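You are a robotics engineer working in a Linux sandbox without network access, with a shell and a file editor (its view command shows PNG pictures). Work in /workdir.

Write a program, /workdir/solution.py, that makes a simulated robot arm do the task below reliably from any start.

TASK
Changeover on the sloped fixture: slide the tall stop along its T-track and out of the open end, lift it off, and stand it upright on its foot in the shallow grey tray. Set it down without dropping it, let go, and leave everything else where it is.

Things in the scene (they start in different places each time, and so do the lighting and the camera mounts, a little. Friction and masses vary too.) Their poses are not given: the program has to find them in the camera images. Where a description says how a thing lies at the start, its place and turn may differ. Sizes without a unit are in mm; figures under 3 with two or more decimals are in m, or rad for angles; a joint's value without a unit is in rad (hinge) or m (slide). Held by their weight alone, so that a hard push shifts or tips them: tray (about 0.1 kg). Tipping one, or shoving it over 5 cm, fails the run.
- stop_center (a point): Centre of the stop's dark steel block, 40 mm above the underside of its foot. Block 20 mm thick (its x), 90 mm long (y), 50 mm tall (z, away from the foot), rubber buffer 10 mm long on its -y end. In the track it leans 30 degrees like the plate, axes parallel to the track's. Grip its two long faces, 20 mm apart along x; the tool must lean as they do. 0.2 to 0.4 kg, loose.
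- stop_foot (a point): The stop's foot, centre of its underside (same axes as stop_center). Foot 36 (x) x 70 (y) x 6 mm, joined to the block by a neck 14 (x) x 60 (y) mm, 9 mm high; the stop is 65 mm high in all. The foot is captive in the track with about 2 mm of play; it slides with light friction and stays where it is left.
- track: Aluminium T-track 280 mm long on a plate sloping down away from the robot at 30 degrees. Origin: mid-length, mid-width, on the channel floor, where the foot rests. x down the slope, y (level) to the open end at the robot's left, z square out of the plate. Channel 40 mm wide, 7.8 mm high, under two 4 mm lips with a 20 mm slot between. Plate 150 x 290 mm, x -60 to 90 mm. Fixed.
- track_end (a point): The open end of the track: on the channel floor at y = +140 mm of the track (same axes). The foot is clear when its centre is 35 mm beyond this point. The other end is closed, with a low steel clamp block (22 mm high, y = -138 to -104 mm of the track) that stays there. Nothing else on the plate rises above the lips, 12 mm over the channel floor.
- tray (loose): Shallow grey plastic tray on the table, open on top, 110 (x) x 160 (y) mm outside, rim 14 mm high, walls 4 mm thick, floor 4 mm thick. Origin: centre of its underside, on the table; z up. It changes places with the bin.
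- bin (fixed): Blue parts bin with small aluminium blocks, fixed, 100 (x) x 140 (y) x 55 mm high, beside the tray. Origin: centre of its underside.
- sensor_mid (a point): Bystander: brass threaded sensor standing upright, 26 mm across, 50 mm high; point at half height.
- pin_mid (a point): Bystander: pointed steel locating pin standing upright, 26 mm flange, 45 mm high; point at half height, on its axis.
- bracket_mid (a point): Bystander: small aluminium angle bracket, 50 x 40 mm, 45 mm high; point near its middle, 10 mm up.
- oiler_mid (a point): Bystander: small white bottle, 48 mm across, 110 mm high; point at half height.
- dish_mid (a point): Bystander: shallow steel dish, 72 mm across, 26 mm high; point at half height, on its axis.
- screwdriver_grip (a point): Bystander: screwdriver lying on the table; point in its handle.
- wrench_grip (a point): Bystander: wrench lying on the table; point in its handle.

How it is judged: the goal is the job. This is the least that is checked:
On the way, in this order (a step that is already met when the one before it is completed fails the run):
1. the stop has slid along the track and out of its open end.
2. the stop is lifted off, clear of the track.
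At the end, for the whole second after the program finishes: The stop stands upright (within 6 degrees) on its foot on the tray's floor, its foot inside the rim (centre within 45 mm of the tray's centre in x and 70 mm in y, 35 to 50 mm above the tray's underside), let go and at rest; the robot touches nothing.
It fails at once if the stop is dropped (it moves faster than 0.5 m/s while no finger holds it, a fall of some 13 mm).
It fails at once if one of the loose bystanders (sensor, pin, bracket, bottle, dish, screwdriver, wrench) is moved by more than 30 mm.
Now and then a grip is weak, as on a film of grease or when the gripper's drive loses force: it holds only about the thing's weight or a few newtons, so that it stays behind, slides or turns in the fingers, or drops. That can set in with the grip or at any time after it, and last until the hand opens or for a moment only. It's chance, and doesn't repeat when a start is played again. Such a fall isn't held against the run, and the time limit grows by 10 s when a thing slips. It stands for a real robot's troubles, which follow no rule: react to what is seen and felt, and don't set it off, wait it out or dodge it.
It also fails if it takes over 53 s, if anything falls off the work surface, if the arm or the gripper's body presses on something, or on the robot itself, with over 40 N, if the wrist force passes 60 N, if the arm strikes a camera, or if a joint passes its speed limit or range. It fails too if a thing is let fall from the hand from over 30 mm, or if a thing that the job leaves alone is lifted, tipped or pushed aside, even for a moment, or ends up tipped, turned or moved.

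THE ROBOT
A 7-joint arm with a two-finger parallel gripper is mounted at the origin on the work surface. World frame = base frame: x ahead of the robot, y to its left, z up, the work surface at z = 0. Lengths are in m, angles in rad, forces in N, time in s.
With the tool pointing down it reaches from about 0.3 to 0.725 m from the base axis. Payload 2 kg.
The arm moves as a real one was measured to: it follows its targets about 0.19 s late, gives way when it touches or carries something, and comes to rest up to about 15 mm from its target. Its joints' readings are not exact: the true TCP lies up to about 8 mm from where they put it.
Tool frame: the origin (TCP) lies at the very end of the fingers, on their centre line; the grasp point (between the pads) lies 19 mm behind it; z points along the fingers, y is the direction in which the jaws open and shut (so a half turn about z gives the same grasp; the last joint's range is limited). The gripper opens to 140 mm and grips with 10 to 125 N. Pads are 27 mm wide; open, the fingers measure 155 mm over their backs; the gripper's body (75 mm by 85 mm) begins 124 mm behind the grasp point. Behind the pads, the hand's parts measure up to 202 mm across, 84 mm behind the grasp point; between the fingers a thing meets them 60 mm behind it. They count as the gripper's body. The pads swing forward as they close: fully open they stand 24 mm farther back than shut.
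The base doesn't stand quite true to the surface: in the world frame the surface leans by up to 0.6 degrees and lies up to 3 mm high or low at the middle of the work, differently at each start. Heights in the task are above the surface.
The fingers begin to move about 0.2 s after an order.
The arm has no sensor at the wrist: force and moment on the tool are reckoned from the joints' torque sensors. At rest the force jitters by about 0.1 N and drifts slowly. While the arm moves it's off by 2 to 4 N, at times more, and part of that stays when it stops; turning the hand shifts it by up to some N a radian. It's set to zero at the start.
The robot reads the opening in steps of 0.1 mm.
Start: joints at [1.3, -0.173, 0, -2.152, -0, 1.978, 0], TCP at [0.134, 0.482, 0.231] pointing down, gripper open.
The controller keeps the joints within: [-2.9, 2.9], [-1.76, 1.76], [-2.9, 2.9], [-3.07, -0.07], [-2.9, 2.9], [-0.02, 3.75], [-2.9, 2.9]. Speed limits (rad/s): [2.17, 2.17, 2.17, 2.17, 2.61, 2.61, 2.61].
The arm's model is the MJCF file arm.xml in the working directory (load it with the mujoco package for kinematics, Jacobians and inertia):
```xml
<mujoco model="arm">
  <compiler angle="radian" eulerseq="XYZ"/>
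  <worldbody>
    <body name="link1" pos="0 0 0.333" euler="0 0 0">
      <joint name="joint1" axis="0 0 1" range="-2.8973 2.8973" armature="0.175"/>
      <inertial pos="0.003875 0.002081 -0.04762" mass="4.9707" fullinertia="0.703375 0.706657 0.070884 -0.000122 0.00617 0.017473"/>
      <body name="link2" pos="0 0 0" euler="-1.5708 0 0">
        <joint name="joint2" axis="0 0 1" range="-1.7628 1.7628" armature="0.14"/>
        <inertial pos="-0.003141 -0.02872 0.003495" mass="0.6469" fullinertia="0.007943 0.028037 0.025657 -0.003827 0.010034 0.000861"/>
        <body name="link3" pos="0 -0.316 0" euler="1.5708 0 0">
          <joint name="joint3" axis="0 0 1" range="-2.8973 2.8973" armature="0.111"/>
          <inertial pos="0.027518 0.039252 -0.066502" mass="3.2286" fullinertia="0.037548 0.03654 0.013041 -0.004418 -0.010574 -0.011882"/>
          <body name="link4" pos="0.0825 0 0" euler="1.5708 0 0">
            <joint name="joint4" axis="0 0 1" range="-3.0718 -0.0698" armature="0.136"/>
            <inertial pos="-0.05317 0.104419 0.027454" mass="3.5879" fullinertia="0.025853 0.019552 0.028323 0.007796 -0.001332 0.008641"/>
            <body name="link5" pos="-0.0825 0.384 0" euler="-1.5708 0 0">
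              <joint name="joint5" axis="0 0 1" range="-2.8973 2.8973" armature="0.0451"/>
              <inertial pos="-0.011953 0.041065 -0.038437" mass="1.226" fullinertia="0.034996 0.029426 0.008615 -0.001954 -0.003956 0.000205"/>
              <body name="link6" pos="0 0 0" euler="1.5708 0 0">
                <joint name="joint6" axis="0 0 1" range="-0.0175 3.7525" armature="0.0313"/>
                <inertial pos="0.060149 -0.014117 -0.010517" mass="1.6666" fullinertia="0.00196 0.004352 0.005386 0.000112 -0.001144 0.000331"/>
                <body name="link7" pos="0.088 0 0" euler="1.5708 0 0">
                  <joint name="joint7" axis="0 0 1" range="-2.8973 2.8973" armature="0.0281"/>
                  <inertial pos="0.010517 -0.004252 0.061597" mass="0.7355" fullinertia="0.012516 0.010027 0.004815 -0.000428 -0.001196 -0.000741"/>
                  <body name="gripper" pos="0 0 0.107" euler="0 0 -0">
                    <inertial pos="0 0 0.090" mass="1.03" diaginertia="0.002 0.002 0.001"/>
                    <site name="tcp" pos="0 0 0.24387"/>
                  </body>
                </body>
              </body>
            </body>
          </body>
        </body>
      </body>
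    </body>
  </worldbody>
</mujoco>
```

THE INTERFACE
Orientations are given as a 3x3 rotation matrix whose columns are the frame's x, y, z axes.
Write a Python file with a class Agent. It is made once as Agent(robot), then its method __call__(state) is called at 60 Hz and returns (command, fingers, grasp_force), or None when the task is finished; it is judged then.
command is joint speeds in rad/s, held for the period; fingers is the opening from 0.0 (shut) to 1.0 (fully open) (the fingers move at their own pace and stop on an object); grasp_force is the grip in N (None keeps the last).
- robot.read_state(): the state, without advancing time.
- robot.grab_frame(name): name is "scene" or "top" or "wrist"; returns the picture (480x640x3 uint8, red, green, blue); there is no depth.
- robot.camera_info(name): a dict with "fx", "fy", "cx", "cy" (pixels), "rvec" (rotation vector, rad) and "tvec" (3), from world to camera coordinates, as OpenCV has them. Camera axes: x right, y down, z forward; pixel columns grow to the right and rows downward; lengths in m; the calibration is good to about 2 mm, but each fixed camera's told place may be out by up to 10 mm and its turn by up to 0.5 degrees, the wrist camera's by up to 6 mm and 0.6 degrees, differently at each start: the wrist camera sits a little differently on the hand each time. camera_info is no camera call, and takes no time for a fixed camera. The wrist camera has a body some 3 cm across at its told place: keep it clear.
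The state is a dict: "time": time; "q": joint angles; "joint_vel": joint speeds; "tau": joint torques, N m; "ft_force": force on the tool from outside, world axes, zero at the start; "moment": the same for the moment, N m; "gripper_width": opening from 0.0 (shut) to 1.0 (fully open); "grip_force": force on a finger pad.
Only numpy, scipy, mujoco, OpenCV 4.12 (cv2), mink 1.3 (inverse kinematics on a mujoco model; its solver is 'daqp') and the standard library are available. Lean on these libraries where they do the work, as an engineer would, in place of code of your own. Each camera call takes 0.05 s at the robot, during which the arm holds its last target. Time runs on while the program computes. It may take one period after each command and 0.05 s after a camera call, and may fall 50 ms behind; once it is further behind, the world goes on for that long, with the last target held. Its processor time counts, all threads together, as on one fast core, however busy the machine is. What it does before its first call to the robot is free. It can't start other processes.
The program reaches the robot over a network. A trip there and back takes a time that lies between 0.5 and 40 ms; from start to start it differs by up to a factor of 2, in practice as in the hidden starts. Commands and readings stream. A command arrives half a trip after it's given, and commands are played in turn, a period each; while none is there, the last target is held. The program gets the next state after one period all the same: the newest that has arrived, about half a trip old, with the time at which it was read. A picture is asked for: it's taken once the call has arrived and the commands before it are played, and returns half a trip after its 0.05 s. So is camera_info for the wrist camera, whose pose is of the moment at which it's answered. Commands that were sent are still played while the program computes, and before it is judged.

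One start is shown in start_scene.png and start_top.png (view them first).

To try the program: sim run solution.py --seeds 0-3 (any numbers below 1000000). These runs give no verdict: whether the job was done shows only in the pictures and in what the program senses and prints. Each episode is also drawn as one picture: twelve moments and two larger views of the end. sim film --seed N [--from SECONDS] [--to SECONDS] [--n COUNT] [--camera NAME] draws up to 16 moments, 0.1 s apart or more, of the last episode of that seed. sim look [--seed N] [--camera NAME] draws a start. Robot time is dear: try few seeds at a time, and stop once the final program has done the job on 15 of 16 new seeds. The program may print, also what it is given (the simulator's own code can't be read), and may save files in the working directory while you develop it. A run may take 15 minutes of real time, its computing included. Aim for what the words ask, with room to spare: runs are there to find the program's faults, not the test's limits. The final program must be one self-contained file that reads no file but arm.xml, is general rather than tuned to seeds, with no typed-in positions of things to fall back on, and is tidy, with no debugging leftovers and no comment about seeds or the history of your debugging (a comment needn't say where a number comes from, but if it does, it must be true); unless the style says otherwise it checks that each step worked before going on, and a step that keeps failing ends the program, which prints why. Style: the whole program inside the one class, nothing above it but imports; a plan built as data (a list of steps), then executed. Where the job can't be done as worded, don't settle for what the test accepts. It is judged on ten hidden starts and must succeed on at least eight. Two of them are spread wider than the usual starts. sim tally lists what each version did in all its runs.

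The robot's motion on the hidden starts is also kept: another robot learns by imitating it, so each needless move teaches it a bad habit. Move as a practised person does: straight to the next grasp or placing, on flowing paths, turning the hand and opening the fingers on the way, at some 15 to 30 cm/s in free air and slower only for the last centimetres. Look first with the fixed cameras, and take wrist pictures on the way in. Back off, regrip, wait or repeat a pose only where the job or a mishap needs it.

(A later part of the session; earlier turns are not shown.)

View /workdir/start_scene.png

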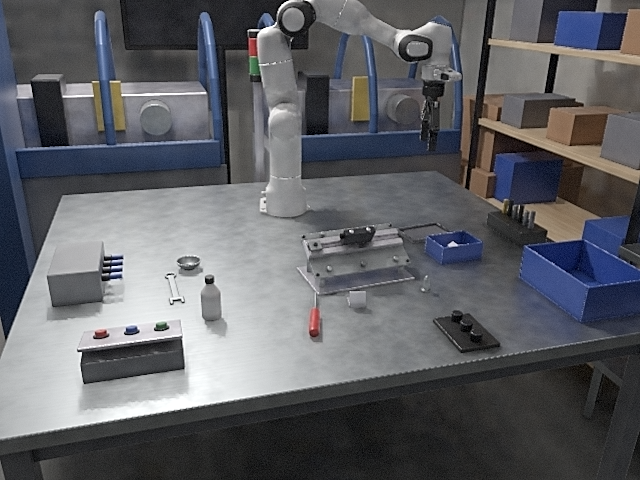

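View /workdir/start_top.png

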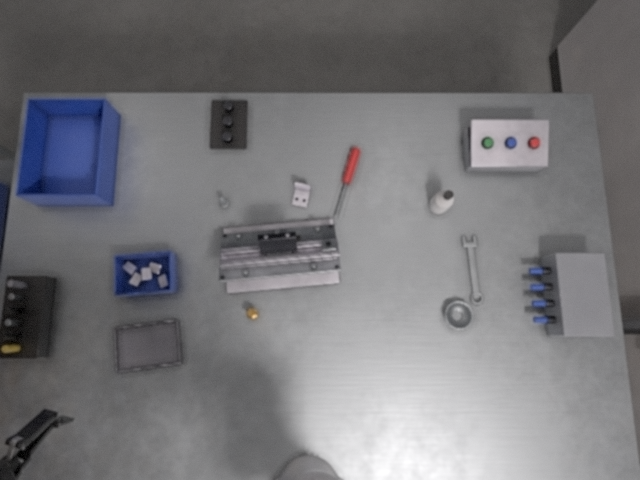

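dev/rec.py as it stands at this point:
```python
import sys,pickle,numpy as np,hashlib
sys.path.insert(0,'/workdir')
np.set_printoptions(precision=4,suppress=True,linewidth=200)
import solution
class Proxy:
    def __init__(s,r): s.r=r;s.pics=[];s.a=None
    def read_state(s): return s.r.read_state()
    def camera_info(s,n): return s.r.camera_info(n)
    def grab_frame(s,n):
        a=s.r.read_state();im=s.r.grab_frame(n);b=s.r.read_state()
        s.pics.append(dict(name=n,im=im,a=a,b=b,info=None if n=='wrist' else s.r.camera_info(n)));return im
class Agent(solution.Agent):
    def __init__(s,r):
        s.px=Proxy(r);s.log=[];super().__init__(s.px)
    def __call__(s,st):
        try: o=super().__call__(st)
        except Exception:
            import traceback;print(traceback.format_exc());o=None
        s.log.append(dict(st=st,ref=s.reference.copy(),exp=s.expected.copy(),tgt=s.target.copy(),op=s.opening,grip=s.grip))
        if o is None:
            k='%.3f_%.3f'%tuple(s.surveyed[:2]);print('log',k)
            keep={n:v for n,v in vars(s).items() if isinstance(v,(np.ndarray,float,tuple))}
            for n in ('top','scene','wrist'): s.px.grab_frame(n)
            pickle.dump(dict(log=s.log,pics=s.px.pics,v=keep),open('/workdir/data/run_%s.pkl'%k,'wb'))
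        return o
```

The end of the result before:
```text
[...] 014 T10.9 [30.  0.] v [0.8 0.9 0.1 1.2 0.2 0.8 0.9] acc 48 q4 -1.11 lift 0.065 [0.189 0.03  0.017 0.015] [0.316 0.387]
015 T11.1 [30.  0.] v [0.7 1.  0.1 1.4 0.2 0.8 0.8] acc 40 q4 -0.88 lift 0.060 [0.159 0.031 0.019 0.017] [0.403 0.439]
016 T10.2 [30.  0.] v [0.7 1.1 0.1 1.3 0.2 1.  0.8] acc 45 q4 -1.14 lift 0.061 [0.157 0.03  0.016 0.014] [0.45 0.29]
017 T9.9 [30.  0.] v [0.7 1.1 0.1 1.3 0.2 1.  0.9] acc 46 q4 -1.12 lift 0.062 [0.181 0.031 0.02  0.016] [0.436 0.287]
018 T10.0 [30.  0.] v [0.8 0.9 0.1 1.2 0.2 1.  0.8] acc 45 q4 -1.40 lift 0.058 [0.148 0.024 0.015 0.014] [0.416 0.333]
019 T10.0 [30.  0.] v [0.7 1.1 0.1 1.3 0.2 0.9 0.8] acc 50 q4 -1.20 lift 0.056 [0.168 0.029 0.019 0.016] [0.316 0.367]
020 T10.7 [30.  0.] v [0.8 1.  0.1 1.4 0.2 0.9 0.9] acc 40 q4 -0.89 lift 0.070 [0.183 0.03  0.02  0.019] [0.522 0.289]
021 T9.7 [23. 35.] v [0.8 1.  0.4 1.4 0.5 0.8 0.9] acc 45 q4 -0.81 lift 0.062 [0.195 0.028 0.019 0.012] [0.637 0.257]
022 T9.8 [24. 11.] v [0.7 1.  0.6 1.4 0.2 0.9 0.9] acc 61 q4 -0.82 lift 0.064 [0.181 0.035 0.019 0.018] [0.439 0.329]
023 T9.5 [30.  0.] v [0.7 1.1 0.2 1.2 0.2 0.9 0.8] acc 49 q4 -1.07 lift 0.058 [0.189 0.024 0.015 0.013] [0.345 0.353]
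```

```bash
cd /workdir; sim run dev/rec.py --seeds 7-9
cat > dev/show.py <<'E'
import sys,pickle,cv2,numpy as np,mujoco,glob,os
from scipy.spatial.transform import Rotation as Rot
np.set_printoptions(precision=1,suppress=True,linewidth=200)
m=mujoco.MjModel.from_xml_path('arm.xml');D=mujoco.MjData(m)
def fk(q):
    D.qpos[:]=q;mujoco.mj_kinematics(m,D);R=D.site_xmat[0].reshape(3,3).copy();return D.site_xpos[0]-.019*R[:,2],R
if __name__=='__main__':
  d=pickle.load(open('data/run_%s.pkl'%sys.argv[1],'rb'));v=d['v'];T=v['track'];t0,t1,n=float(sys.argv[2]),float(sys.argv[3]),int(sys.argv[4])
  for l in [l for l in d['log'] if t0<=l['st']['time']<=t1][::n]:
    st=l['st'];p,R=fk(st['q']);e,Re=fk(l['exp'])
    print('%.2f'%st['time'],'p',T.T@(p-v['origin'])*1e3,'z %.0f'%(p[2]*1e3),'err',T.T@(p-e)*1e3,T.T@Rot.from_matrix(R@Re.T).as_rotvec(degrees=True),'tg',T.T@(fk(l['tgt'])[0]-p)*1e3,'F',T.T@st['ft_force'],'Fz %.1f'%st['ft_force'][2],'w %.1f g %.1f'%(st['gripper_width']*140,st['grip_force']))
E
cat > dev/wr.py <<'E'
import sys,pickle,cv2,numpy as np
rows=[]
for k in sys.argv[1:]:
    d=pickle.load(open('data/run_%s.pkl'%k,'rb'));L=[p['im'][0:400,130:450,::-1].copy() for p in d['pics'][:-3] if p['name']=='wrist'][:6]
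    L+=[L[0]*0]*(6-len(L));rows.append(np.hstack(L))
cv2.imwrite('pics/m.png',np.vstack(rows))
E
```

```text
seed 7: ran (11.53 s, 0.12 s of it while the program computed)
  peaks (forces smoothed over 0.04 s; joint_speed as a share of its limit): {'wrist_N': 17.97, 'joint_speed': 0.7}
  printed:
    0.00 survey
    [ 0.5473 -0.1478  0.097 ] -0.10531465909953347 0.033 [0.3856 0.2181] -0.05235987755982989
    0.21 approach
    score 0.84
    shift [ 0.0183 -0.0178  0.0012]
    score 0.70
    shift [-0.0059  0.002   0.01  ]
    4.17 grasp
    width 0.018334000000000003 44.63723301887512 [29.5  1. ]
    score 0.42
    held None
    4.77 slide
    score 0.47
    held None
    6.28 carry
    score 0.55
    held None
    8.68 set down
    touch 0.0005204749715990858 -2.7534186454913856 [-6.7243 -2.3597 14.4008]
    8.90 let go
    score 0.92
    end [0.4115 0.2045 0.0619] [0.4021 0.2003 0.064 ]
    The stop stands in the tray.
    log 0.547_-0.148
seed 8: ran (11.74 s, 0.09 s of it while the program computed)
  peaks (forces smoothed over 0.04 s; joint_speed as a share of its limit): {'wrist_N': 51.67, 'joint_speed': 0.49}
  printed:
    0.00 survey
    [0.5248 0.0127 0.097 ] 0.11186802079781025 -0.015000000000000013 [0.6262 0.3289] -0.10471975511965978
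    0.20 approach
    score 0.87
    shift [ 0.016  -0.0151  0.0016]
    score 0.89
    shift [ 0.0018  0.0047 -0.0081]
    3.85 grasp
    width 0.01854 45.37679672241211 [30.  0.]
    score 0.72
    held [ 0.003   0.0097 -0.0099]
    4.47 slide
    score 0.75
    held [ 0.0028  0.007  -0.0083]
    6.38 carry
    score 0.78
    held [ 0.0028  0.007  -0.0087]
    8.05 set down
    touch 0.009007112831703572 25.504568947347167 [-5.6163 -5.6309 31.9591]
    9.03 let go
    score 0.85
    end [0.6528 0.3227 0.0627] [0.6394 0.3199 0.0179]
    The stop stands in the tray.
    log 0.525_0.013
seed 9: ran (11.23 s, 0.11 s of it while the program computed)
  peaks (forces smoothed over 0.04 s; joint_speed as a share of its limit): {'wrist_N': 21.5, 'joint_speed': 0.58}
  printed:
    0.00 survey
    [ 0.614  -0.0555  0.097 ] 0.10781890294833207 0.03699999999999998 [0.5333 0.3839] -0.20943951023931956
    0.23 approach
    score 0.81
    shift [ 0.0024 -0.0209 -0.0038]
    score 0.89
    shift [ 0.0016 -0.0029 -0.0018]
    4.15 grasp
    width 0.019466999999999998 19.521145820617676 [25. -5.]
    score 0.74
    held [-0.0019  0.014  -0.0025]
    4.75 slide
    score 0.52
    held None
    6.26 carry
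    score 0.58
    held None
    8.36 set down
    touch -0.004359116639854138 -4.693112755314401 [-5.4892 -2.8236  3.3999]
    8.54 let go
    score 0.78
    end [0.5455 0.3672 0.0574] [0.5377 0.3592 0.0558]
    The stop stands in the tray.
    log 0.614_-0.056
seed 7 drawn, picture: /workdir/pics/film_29_7.png
seed 8 drawn, picture: /workdir/pics/film_29_8.png
seed 9 drawn, picture: /workdir/pics/film_29_9.png
3 run
```

```bash
cd /workdir; python dev/show.py 0.525_0.013 2.4 9.5 6; python dev/wr.py 0.547_-0.148 0.525_0.013 0.614_-0.056
```

View /workdir/pics/m.png

View /workdir/pics/film_29_9.png

```text
2.40 p [-115.8  136.6  118.5] z 243 err [ -4.4   0.6 -15.3] [1.3 1.7 0.2] tg [ 40.5 -56.6  12.2] F [ 2.3 -0.2  0.8] Fz -0.4 w 62.0 g 0.0
2.50 p [-102.4  112.4  122.9] z 240 err [ -7.   -1.  -16.6] [1.  1.9 0. ] tg [ 41.7 -55.5   7.8] F [2.  0.9 2. ] Fz 0.8 w 62.0 g 0.0
2.68 p [-78.   72.7 127.4] z 232 err [ -5.4  -7.6 -17.2] [0.5 2.6 0. ] tg [ 34.  -36.1   1.8] F [ 2.2 -2.2  2.3] Fz 0.9 w 62.0 g 0.0
2.78 p [-67.   59.  126.1] z 225 err [ -8.2  -3.  -19.2] [ 0.6  2.7 -0.1] tg [ 37.6 -40.7  -3.9] F [ 1.6 -0.6  1.6] Fz 0.6 w 62.0 g 0.0
2.88 p [-56.1  45.1 125.9] z 220 err [-11.2   1.6 -16.8] [0.4 2.8 0. ] tg [ 38.5 -42.6 -14.8] F [1.9 0.3 1.5] Fz 0.3 w 62.0 g 0.0
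2.98 p [-42.8  29.7 123.1] z 211 err [-10.1   3.2 -13.1] [0.2 2.8 0.2] tg [ 34.7 -39.6 -24.8] F [2.5 0.4 2.8] Fz 1.1 w 62.0 g 0.0
3.17 p [-17.3   1.8 103.3] z 181 err [  0.9  -3.8 -18.1] [0.3 3.  0.2] tg [ 15.3 -16.1 -16.6] F [ 3.6 -0.3  1.6] Fz -0.4 w 62.0 g 0.0
3.27 p [-10.3  -6.3  91.8] z 167 err [  2.2  -5.  -19.1] [0.5 3.5 0.2] tg [ 11.4  -8.6 -13.7] F [ 3.  -1.   1.8] Fz 0.1 w 62.0 g 0.0
3.37 p [-4.4 -9.7 84. ] z 157 err [  3.7  -3.8 -15.5] [0.6 3.4 0.2] tg [  6.4  -4.8 -12.6] F [ 2.7 -0.6  1.3] Fz -0.2 w 62.0 g 0.0
3.47 p [  4.  -10.4  78.5] z 149 err [  8.9  -1.3 -10.3] [0.5 2.4 0.2] tg [ -3.2  -4.2 -12.4] F [2.2 0.3 1.8] Fz 0.4 w 62.0 g 0.0
3.57 p [ 10.6 -10.2  72.7] z 140 err [13.6  1.  -6.7] [0.4 1.4 0.2] tg [-13.   -4.9 -12.1] F [ 2.9 -0.6  1.7] Fz 0.0 w 62.0 g 0.0
3.67 p [11.3 -9.9 67.7] z 135 err [12.9  2.7 -3.2] [0.2 0.8 0.3] tg [-17.5  -6.  -13.7] F [ 2.8 -0.2  2.1] Fz 0.4 w 62.0 g 0.2
3.77 p [10.1 -9.8 63.6] z 133 err [11.   3.7  0.7] [0.1 0.2 0.3] tg [-19.9  -7.  -17.1] F [3.6 0.2 2. ] Fz -0.0 w 62.0 g 0.0
3.87 p [  6.9 -10.3  58.7] z 130 err [7.3 3.8 2.9] [ 0.1 -0.1  0.3] tg [-16.2  -7.9  -9. ] F [3.5 0.1 2.3] Fz 0.2 w 62.0 g 0.0
3.97 p [  2.9 -11.3  53.3] z 127 err [3.  3.2 2. ] [ 0.  -0.4  0.2] tg [-12.1  -8.   -1.5] F [3.3 0.7 1.4] Fz -0.4 w 62.0 g 0.0
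4.07 p [ -0.7 -12.6  50.9] z 127 err [-0.6  2.1  2.6] [-0.  -0.6  0.1] tg [-8.5 -7.3  0.8] F [2.9 0.1 0.7] Fz -0.8 w 62.0 g 0.0
4.17 p [ -4.1 -13.6  51.8] z 129 err [-4.   1.2  5.2] [-0.1 -0.8 -0.1] tg [-5.1 -6.7 -0.1] F [2.8 0.1 0.9] Fz -0.6 w 62.0 g 0.0
4.27 p [ -6.6 -14.1  53.2] z 132 err [-6.6  0.8  7.6] [-0.1 -0.9 -0.1] tg [-2.5 -6.4 -1.5] F [2.8 0.5 1. ] Fz -0.5 w 43.8 g 0.0
4.37 p [-10.2 -14.4  53.9] z 134 err [-10.1   0.5   8.9] [-0.1 -0.5 -0.2] tg [ 1.1 -6.3 -2.2] F [-3.4  1.1  1.4] Fz 2.9 w 19.4 g 25.3
4.47 p [-11.1 -14.6  53.5] z 134 err [-11.1   0.3   8.9] [-0.1 -0.5 -0.2] tg [ 2.  -6.  -1.8] F [ 0.9  0.  10.4] Fz 8.6 w 18.5 g 45.4
4.65 p [-11.1 -14.7  53.5] z 134 err [-11.1  -0.4   9.3] [-0.1 -0.5 -0.2] tg [ 2.1 -1.5 -1.9] F [2.5 0.4 1.8] Fz 0.3 w 18.5 g 43.8
4.75 p [-11.9 -14.7  53.3] z 135 err [-11.9  -3.7   9.2] [-0.1 -0.4 -0.2] tg [ 2.9  9.5 -1.8] F [0.8 0.2 5.3] Fz 4.2 w 18.5 g 46.4
4.85 p [-11.8 -13.9  53.3] z 135 err [-11.9  -9.8   9.1] [-0.2 -0.3 -0.1] tg [ 2.9 24.4 -1.9] F [ 0.6 -1.5  2.1] Fz 1.5 w 19.3 g 23.0
4.95 p [-11.7 -10.1  53.1] z 134 err [-11.8 -15.7   9. ] [-0.4 -0.3  0.2] tg [ 2.6 37.8 -1.9] F [-2.  -2.8  3. ] Fz 3.6 w 19.4 g 22.0
5.05 p [-11.6  -1.8  53. ] z 134 err [-11.9 -18.8   8.8] [-0.8 -0.2  0.6] tg [ 2.3 47.8 -2. ] F [-2.6 -3.2  3.9] Fz 4.7 w 18.7 g 42.3
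5.15 p [-11.5  11.5  53.4] z 134 err [-11.8 -17.9   9.2] [-1.3 -0.   0.7] tg [ 1.7 53.  -2.6] F [-2.  -3.6  4.9] Fz 5.3 w 18.7 g 42.2
5.25 p [-11.4  28.8  53.7] z 135 err [-11.7 -13.7   9.6] [-1.8  0.   0.7] tg [ 1.  53.4 -3.1] F [-1.8 -2.8  5.2] Fz 5.4 w 18.7 g 42.2
5.35 p [-11.3  48.6  53.8] z 135 err [-11.7  -7.3   9.6] [-1.9 -0.   0.7] tg [ 0.5 50.1 -3.1] F [-1.7 -3.6  3.8] Fz 4.2 w 18.7 g 42.3
5.45 p [-11.4  68.4  53.6] z 135 err [-11.9  -1.2   9.4] [-1.7 -0.   0.7] tg [ 0.3 45.1 -2.9] F [ 0.4 -1.4  3.9] Fz 3.2 w 18.7 g 42.2
5.55 p [-11.7  87.7  53.2] z 134 err [-12.2   4.4   9. ] [-1.1 -0.1  0.8] tg [ 0.3 39.1 -2.4] F [4.1 0.8 0.9] Fz -1.3 w 18.7 g 42.0
5.65 p [-11.7 104.7  52.7] z 134 err [-12.3   7.5   8.5] [-0.6 -0.2  0.8] tg [ 0.2 34.4 -1.9] F [4.1 0.2 1. ] Fz -1.2 w 18.7 g 42.0
5.83 p [-11.9 126.8  52.5] z 134 err [-12.4   7.3   8.4] [-0.2 -0.4  0.5] tg [ 0.3 24.4 -1.7] F [ 4.6 -1.4  2.9] Fz 0.3 w 18.7 g 42.3
5.93 p [-12.7 134.8  52.6] z 134 err [-13.1   4.7   8.4] [-0.2 -0.4  0.4] tg [ 0.9 28.7 -1.7] F [ 3.6 -1.4  3.3] Fz 1.1 w 18.7 g 42.2
6.03 p [-13.3 141.3  52.6] z 135 err [-13.7  -0.8   8.4] [-0.1 -0.5  0.2] tg [ 1.4 35.7 -1.7] F [ 3.6 -2.5  2.6] Fz 0.4 w 18.7 g 42.2
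6.13 p [-13.7 150.4  52.7] z 135 err [-14.2  -4.5   8.5] [ 0.1 -0.5  0. ] tg [ 1.6 40.8 -1.8] F [ 4.1 -3.4  2.9] Fz 0.5 w 18.7 g 42.2
6.23 p [-13.4 162.6  52.8] z 135 err [-13.9  -4.4   8.6] [ 0.3 -0.6 -0. ] tg [ 1.1 37.7 -1.9] F [ 4.3 -2.8  2.4] Fz -0.1 w 18.7 g 42.2
6.33 p [-12.6 176.6  52.8] z 135 err [-12.9   0.3   8.6] [ 0.3 -0.7 -0. ] tg [ 0.2 25.5 -2.1] F [ 3.9 -0.2  3.2] Fz 0.8 w 18.7 g 42.2
6.43 p [-12.1 190.   50.9] z 133 err [-12.3   7.9   6.7] [ 0.3 -0.7  0. ] tg [ 1.5 11.2  0.1] F [ 3.7  0.5 -0.3] Fz -2.1 w 18.0 g 65.3
6.53 p [-11.4 197.5  47.2] z 129 err [-11.3  11.7   1.3] [ 0.1 -0.3  0.1] tg [ 2.7  1.6 10.1] F [ 3.8  0.2 -1.1] Fz -2.8 w 18.0 g 65.3
6.63 p [ -9.1 199.1  45.2] z 126 err [-8.2 10.8 -5.7] [-0.   0.2  0.1] tg [ 0.8 -1.7 25.9] F [ 4.  -1.  -1.8] Fz -3.5 w 18.0 g 65.3
6.73 p [ -5.5 198.4  47.8] z 127 err [ -3.5   7.8 -12.5] [0.1 0.7 0.1] tg [-4.2 -0.5 44.7] F [ 4.5 -0.9 -2.5] Fz -4.4 w 18.0 g 65.3
6.83 p [ -2.6 197.3  57.2] z 133 err [  0.9   3.5 -17.1] [0.3 1.3 0.3] tg [-9.   5.8 62.4] F [ 4.8 -0.7 -3.2] Fz -5.2 w 18.0 g 65.3
6.93 p [  1.  197.5  74.4] z 146 err [  4.9  -2.  -17.1] [0.4 2.1 0.8] tg [-9.1 20.3 68.4] F [ 6.5 -0.8 -3. ] Fz -5.8 w 18.0 g 65.4
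7.03 p [  2.  200.3  98.3] z 167 err [ 2.1 -9.8 -8.4] [0.4 3.1 1.3] tg [ 2.6 38.8 54.5] F [ 4.1  0.  -2.5] Fz -4.2 w 18.0 g 65.4
7.13 p [  6.7 209.5 127. ] z 189 err [ -1.8 -14.1   9.9] [0.8 2.4 1.1] tg [14.6 51.  27. ] F [ 2.4 -2.6 -0.1] Fz -1.3 w 18.0 g 65.4
7.23 p [ 16.5 229.4 152.1] z 206 err [-4.3 -9.1 29. ] [1.6 0.4 0.7] tg [23.2 50.6 -6.3] F [ 2.5 -2.6  0.9] Fz -0.5 w 18.0 g 65.5
7.33 p [ 27.2 256.4 163.3] z 210 err [-8.6  3.  38.5] [ 2.5 -1.1  0.5] tg [ 32.3  38.2 -34. ] F [ 1.1 -0.8  1.1] Fz 0.4 w 18.0 g 65.5
7.43 p [ 40.4 282.3 158.1] z 199 err [-11.8  15.   36.2] [ 2.6 -1.8  0.4] tg [ 39.   19.5 -52.2] F [0.5 0.6 1.3] Fz 0.9 w 18.0 g 65.4
7.53 p [ 56.  301.7 139.8] z 176 err [-12.9  22.8  25.7] [ 2.1 -1.9  0.2] tg [ 41.4   0.  -59.8] F [1.2 1.7 0.2] Fz -0.5 w 18.0 g 65.4
7.72 p [ 85.2 313.6  89.6] z 118 err [-6.9 21.4 -6.9] [ 0.6 -1.  -0.3] tg [ 27.8 -15.6 -30.7] F [ 2.1  2.9 -4. ] Fz -4.5 w 18.0 g 65.4
7.82 p [ 96.5 309.9  67.9] z 93 err [ -7.   13.6 -15.9] [ 0.  -0.  -0.5] tg [ 28.4 -15.7 -22.7] F [ 2.1  1.1 -2.5] Fz -3.2 w 18.0 g 65.4
7.92 p [107.6 303.7  53.5] z 75 err [ -6.2   4.7 -16.7] [-0.2  0.3 -0.8] tg [ 25.8 -11.5 -16.1] F [ 2.5  0.1 -1.9] Fz -2.9 w 18.0 g 65.4
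8.02 p [118.1 297.8  41.8] z 60 err [ -4.1  -2.9 -16.3] [-0.3  0.5 -1.1] tg [20.4 -5.5 -6.8] F [ 2.  -0.1 -1.7] Fz -2.5 w 18.0 g 65.4
8.12 p [123.3 295.6  41.2] z 56 err [-4.7 -6.  -8. ] [-0.2  0.2 -1.2] tg [17.8 -2.  -5.5] F [ 0.4 -0.5  0.1] Fz -0.1 w 18.0 g 65.6
8.22 p [125.9 294.5  41.5] z 56 err [-6.3 -7.7 -1.1] [-0.1  0.1 -1.2] tg [18.1  0.9 -7.5] F [-8.7 -0.2  5.6] Fz 9.2 w 18.0 g 67.0
8.32 p [126.9 294.2  42.1] z 56 err [-8.3 -8.2  4.3] [-0.1  0.  -1.1] tg [ 20.5   3.1 -11.3] F [-3.8 -0.5  3. ] Fz 4.5 w 18.0 g 66.4
8.42 p [127.7 294.5  42.4] z 55 err [-9.9 -8.2  8.7] [-0.1  0.  -1. ] tg [ 23.4   4.9 -16.1] F [-6.5 -1.8  6.4] Fz 8.8 w 18.0 g 67.0
8.52 p [128.8 295.   43. ] z 55 err [-10.8  -7.8  12.7] [-0.2 -0.1 -0.8] tg [ 26.3   6.4 -22.1] F [-7.8 -2.   7.6] Fz 10.5 w 18.0 g 67.2
8.62 p [130.  295.7  43.5] z 55 err [-11.5  -7.2  16.4] [-0.2 -0.1 -0.6] tg [ 29.2   7.6 -29.2] F [-10.2  -2.8  11.5] Fz 15.0 w 18.0 g 67.5
8.72 p [131.2 296.4  44. ] z 55 err [-12.   -6.5  19.8] [-0.2 -0.2 -0.5] tg [ 32.1   8.5 -37.2] F [-13.1  -3.6  14.6] Fz 19.1 w 18.0 g 67.9
8.82 p [132.2 297.   44.4] z 55 err [-12.6  -5.9  23. ] [-0.2 -0.2 -0.3] tg [ 35.3   9.4 -45.9] F [-15.8  -3.8  17.6] Fz 23.2 w 18.0 g 68.5
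8.92 p [132.9 297.5  44.6] z 55 err [-13.5  -5.4  26. ] [-0.2 -0.3 -0.2] tg [ 38.8  10.2 -55.4] F [-18.9  -4.1  21.5] Fz 28.0 w 18.0 g 69.0
9.02 p [133.4 297.8  44.7] z 55 err [-14.5  -5.1  28.7] [-0.3 -0.3 -0.1] tg [ 42.6  11.  -65.4] F [-22.1  -5.3  25.5] Fz 33.2 w 18.0 g 69.6
9.12 p [133.7 298.   44.7] z 54 err [-14.5  -4.9  29.1] [-0.3 -0.3 -0.1] tg [ 39.7  10.9 -59.6] F [-25.7  -6.3  29.7] Fz 38.5 w 18.0 g 70.2
9.22 p [133.9 298.2  44.9] z 54 err [-14.3  -4.8  29.4] [-0.3 -0.3 -0.1] tg [ 39.4  10.8 -59.1] F [-24.3  -6.3  28.1] Fz 36.5 w 18.0 g 70.0
9.32 p [136.9 299.4  42.1] z 50 err [-11.2  -3.6  26.5] [-0.1 -0.5  0.1] tg [ 36.4   9.6 -55.4] F [-2.2 -0.5  6.3] Fz 6.5 w 27.9 g 0.0
9.42 p [150.  303.5  18.4] z 23 err [2.  0.6 2.6] [-0.1 -0.4  0.4] tg [ 22.3   6.  -29.2] F [-165.2  -14.2  175. ] Fz 234.1 w 53.1 g 170.9
```

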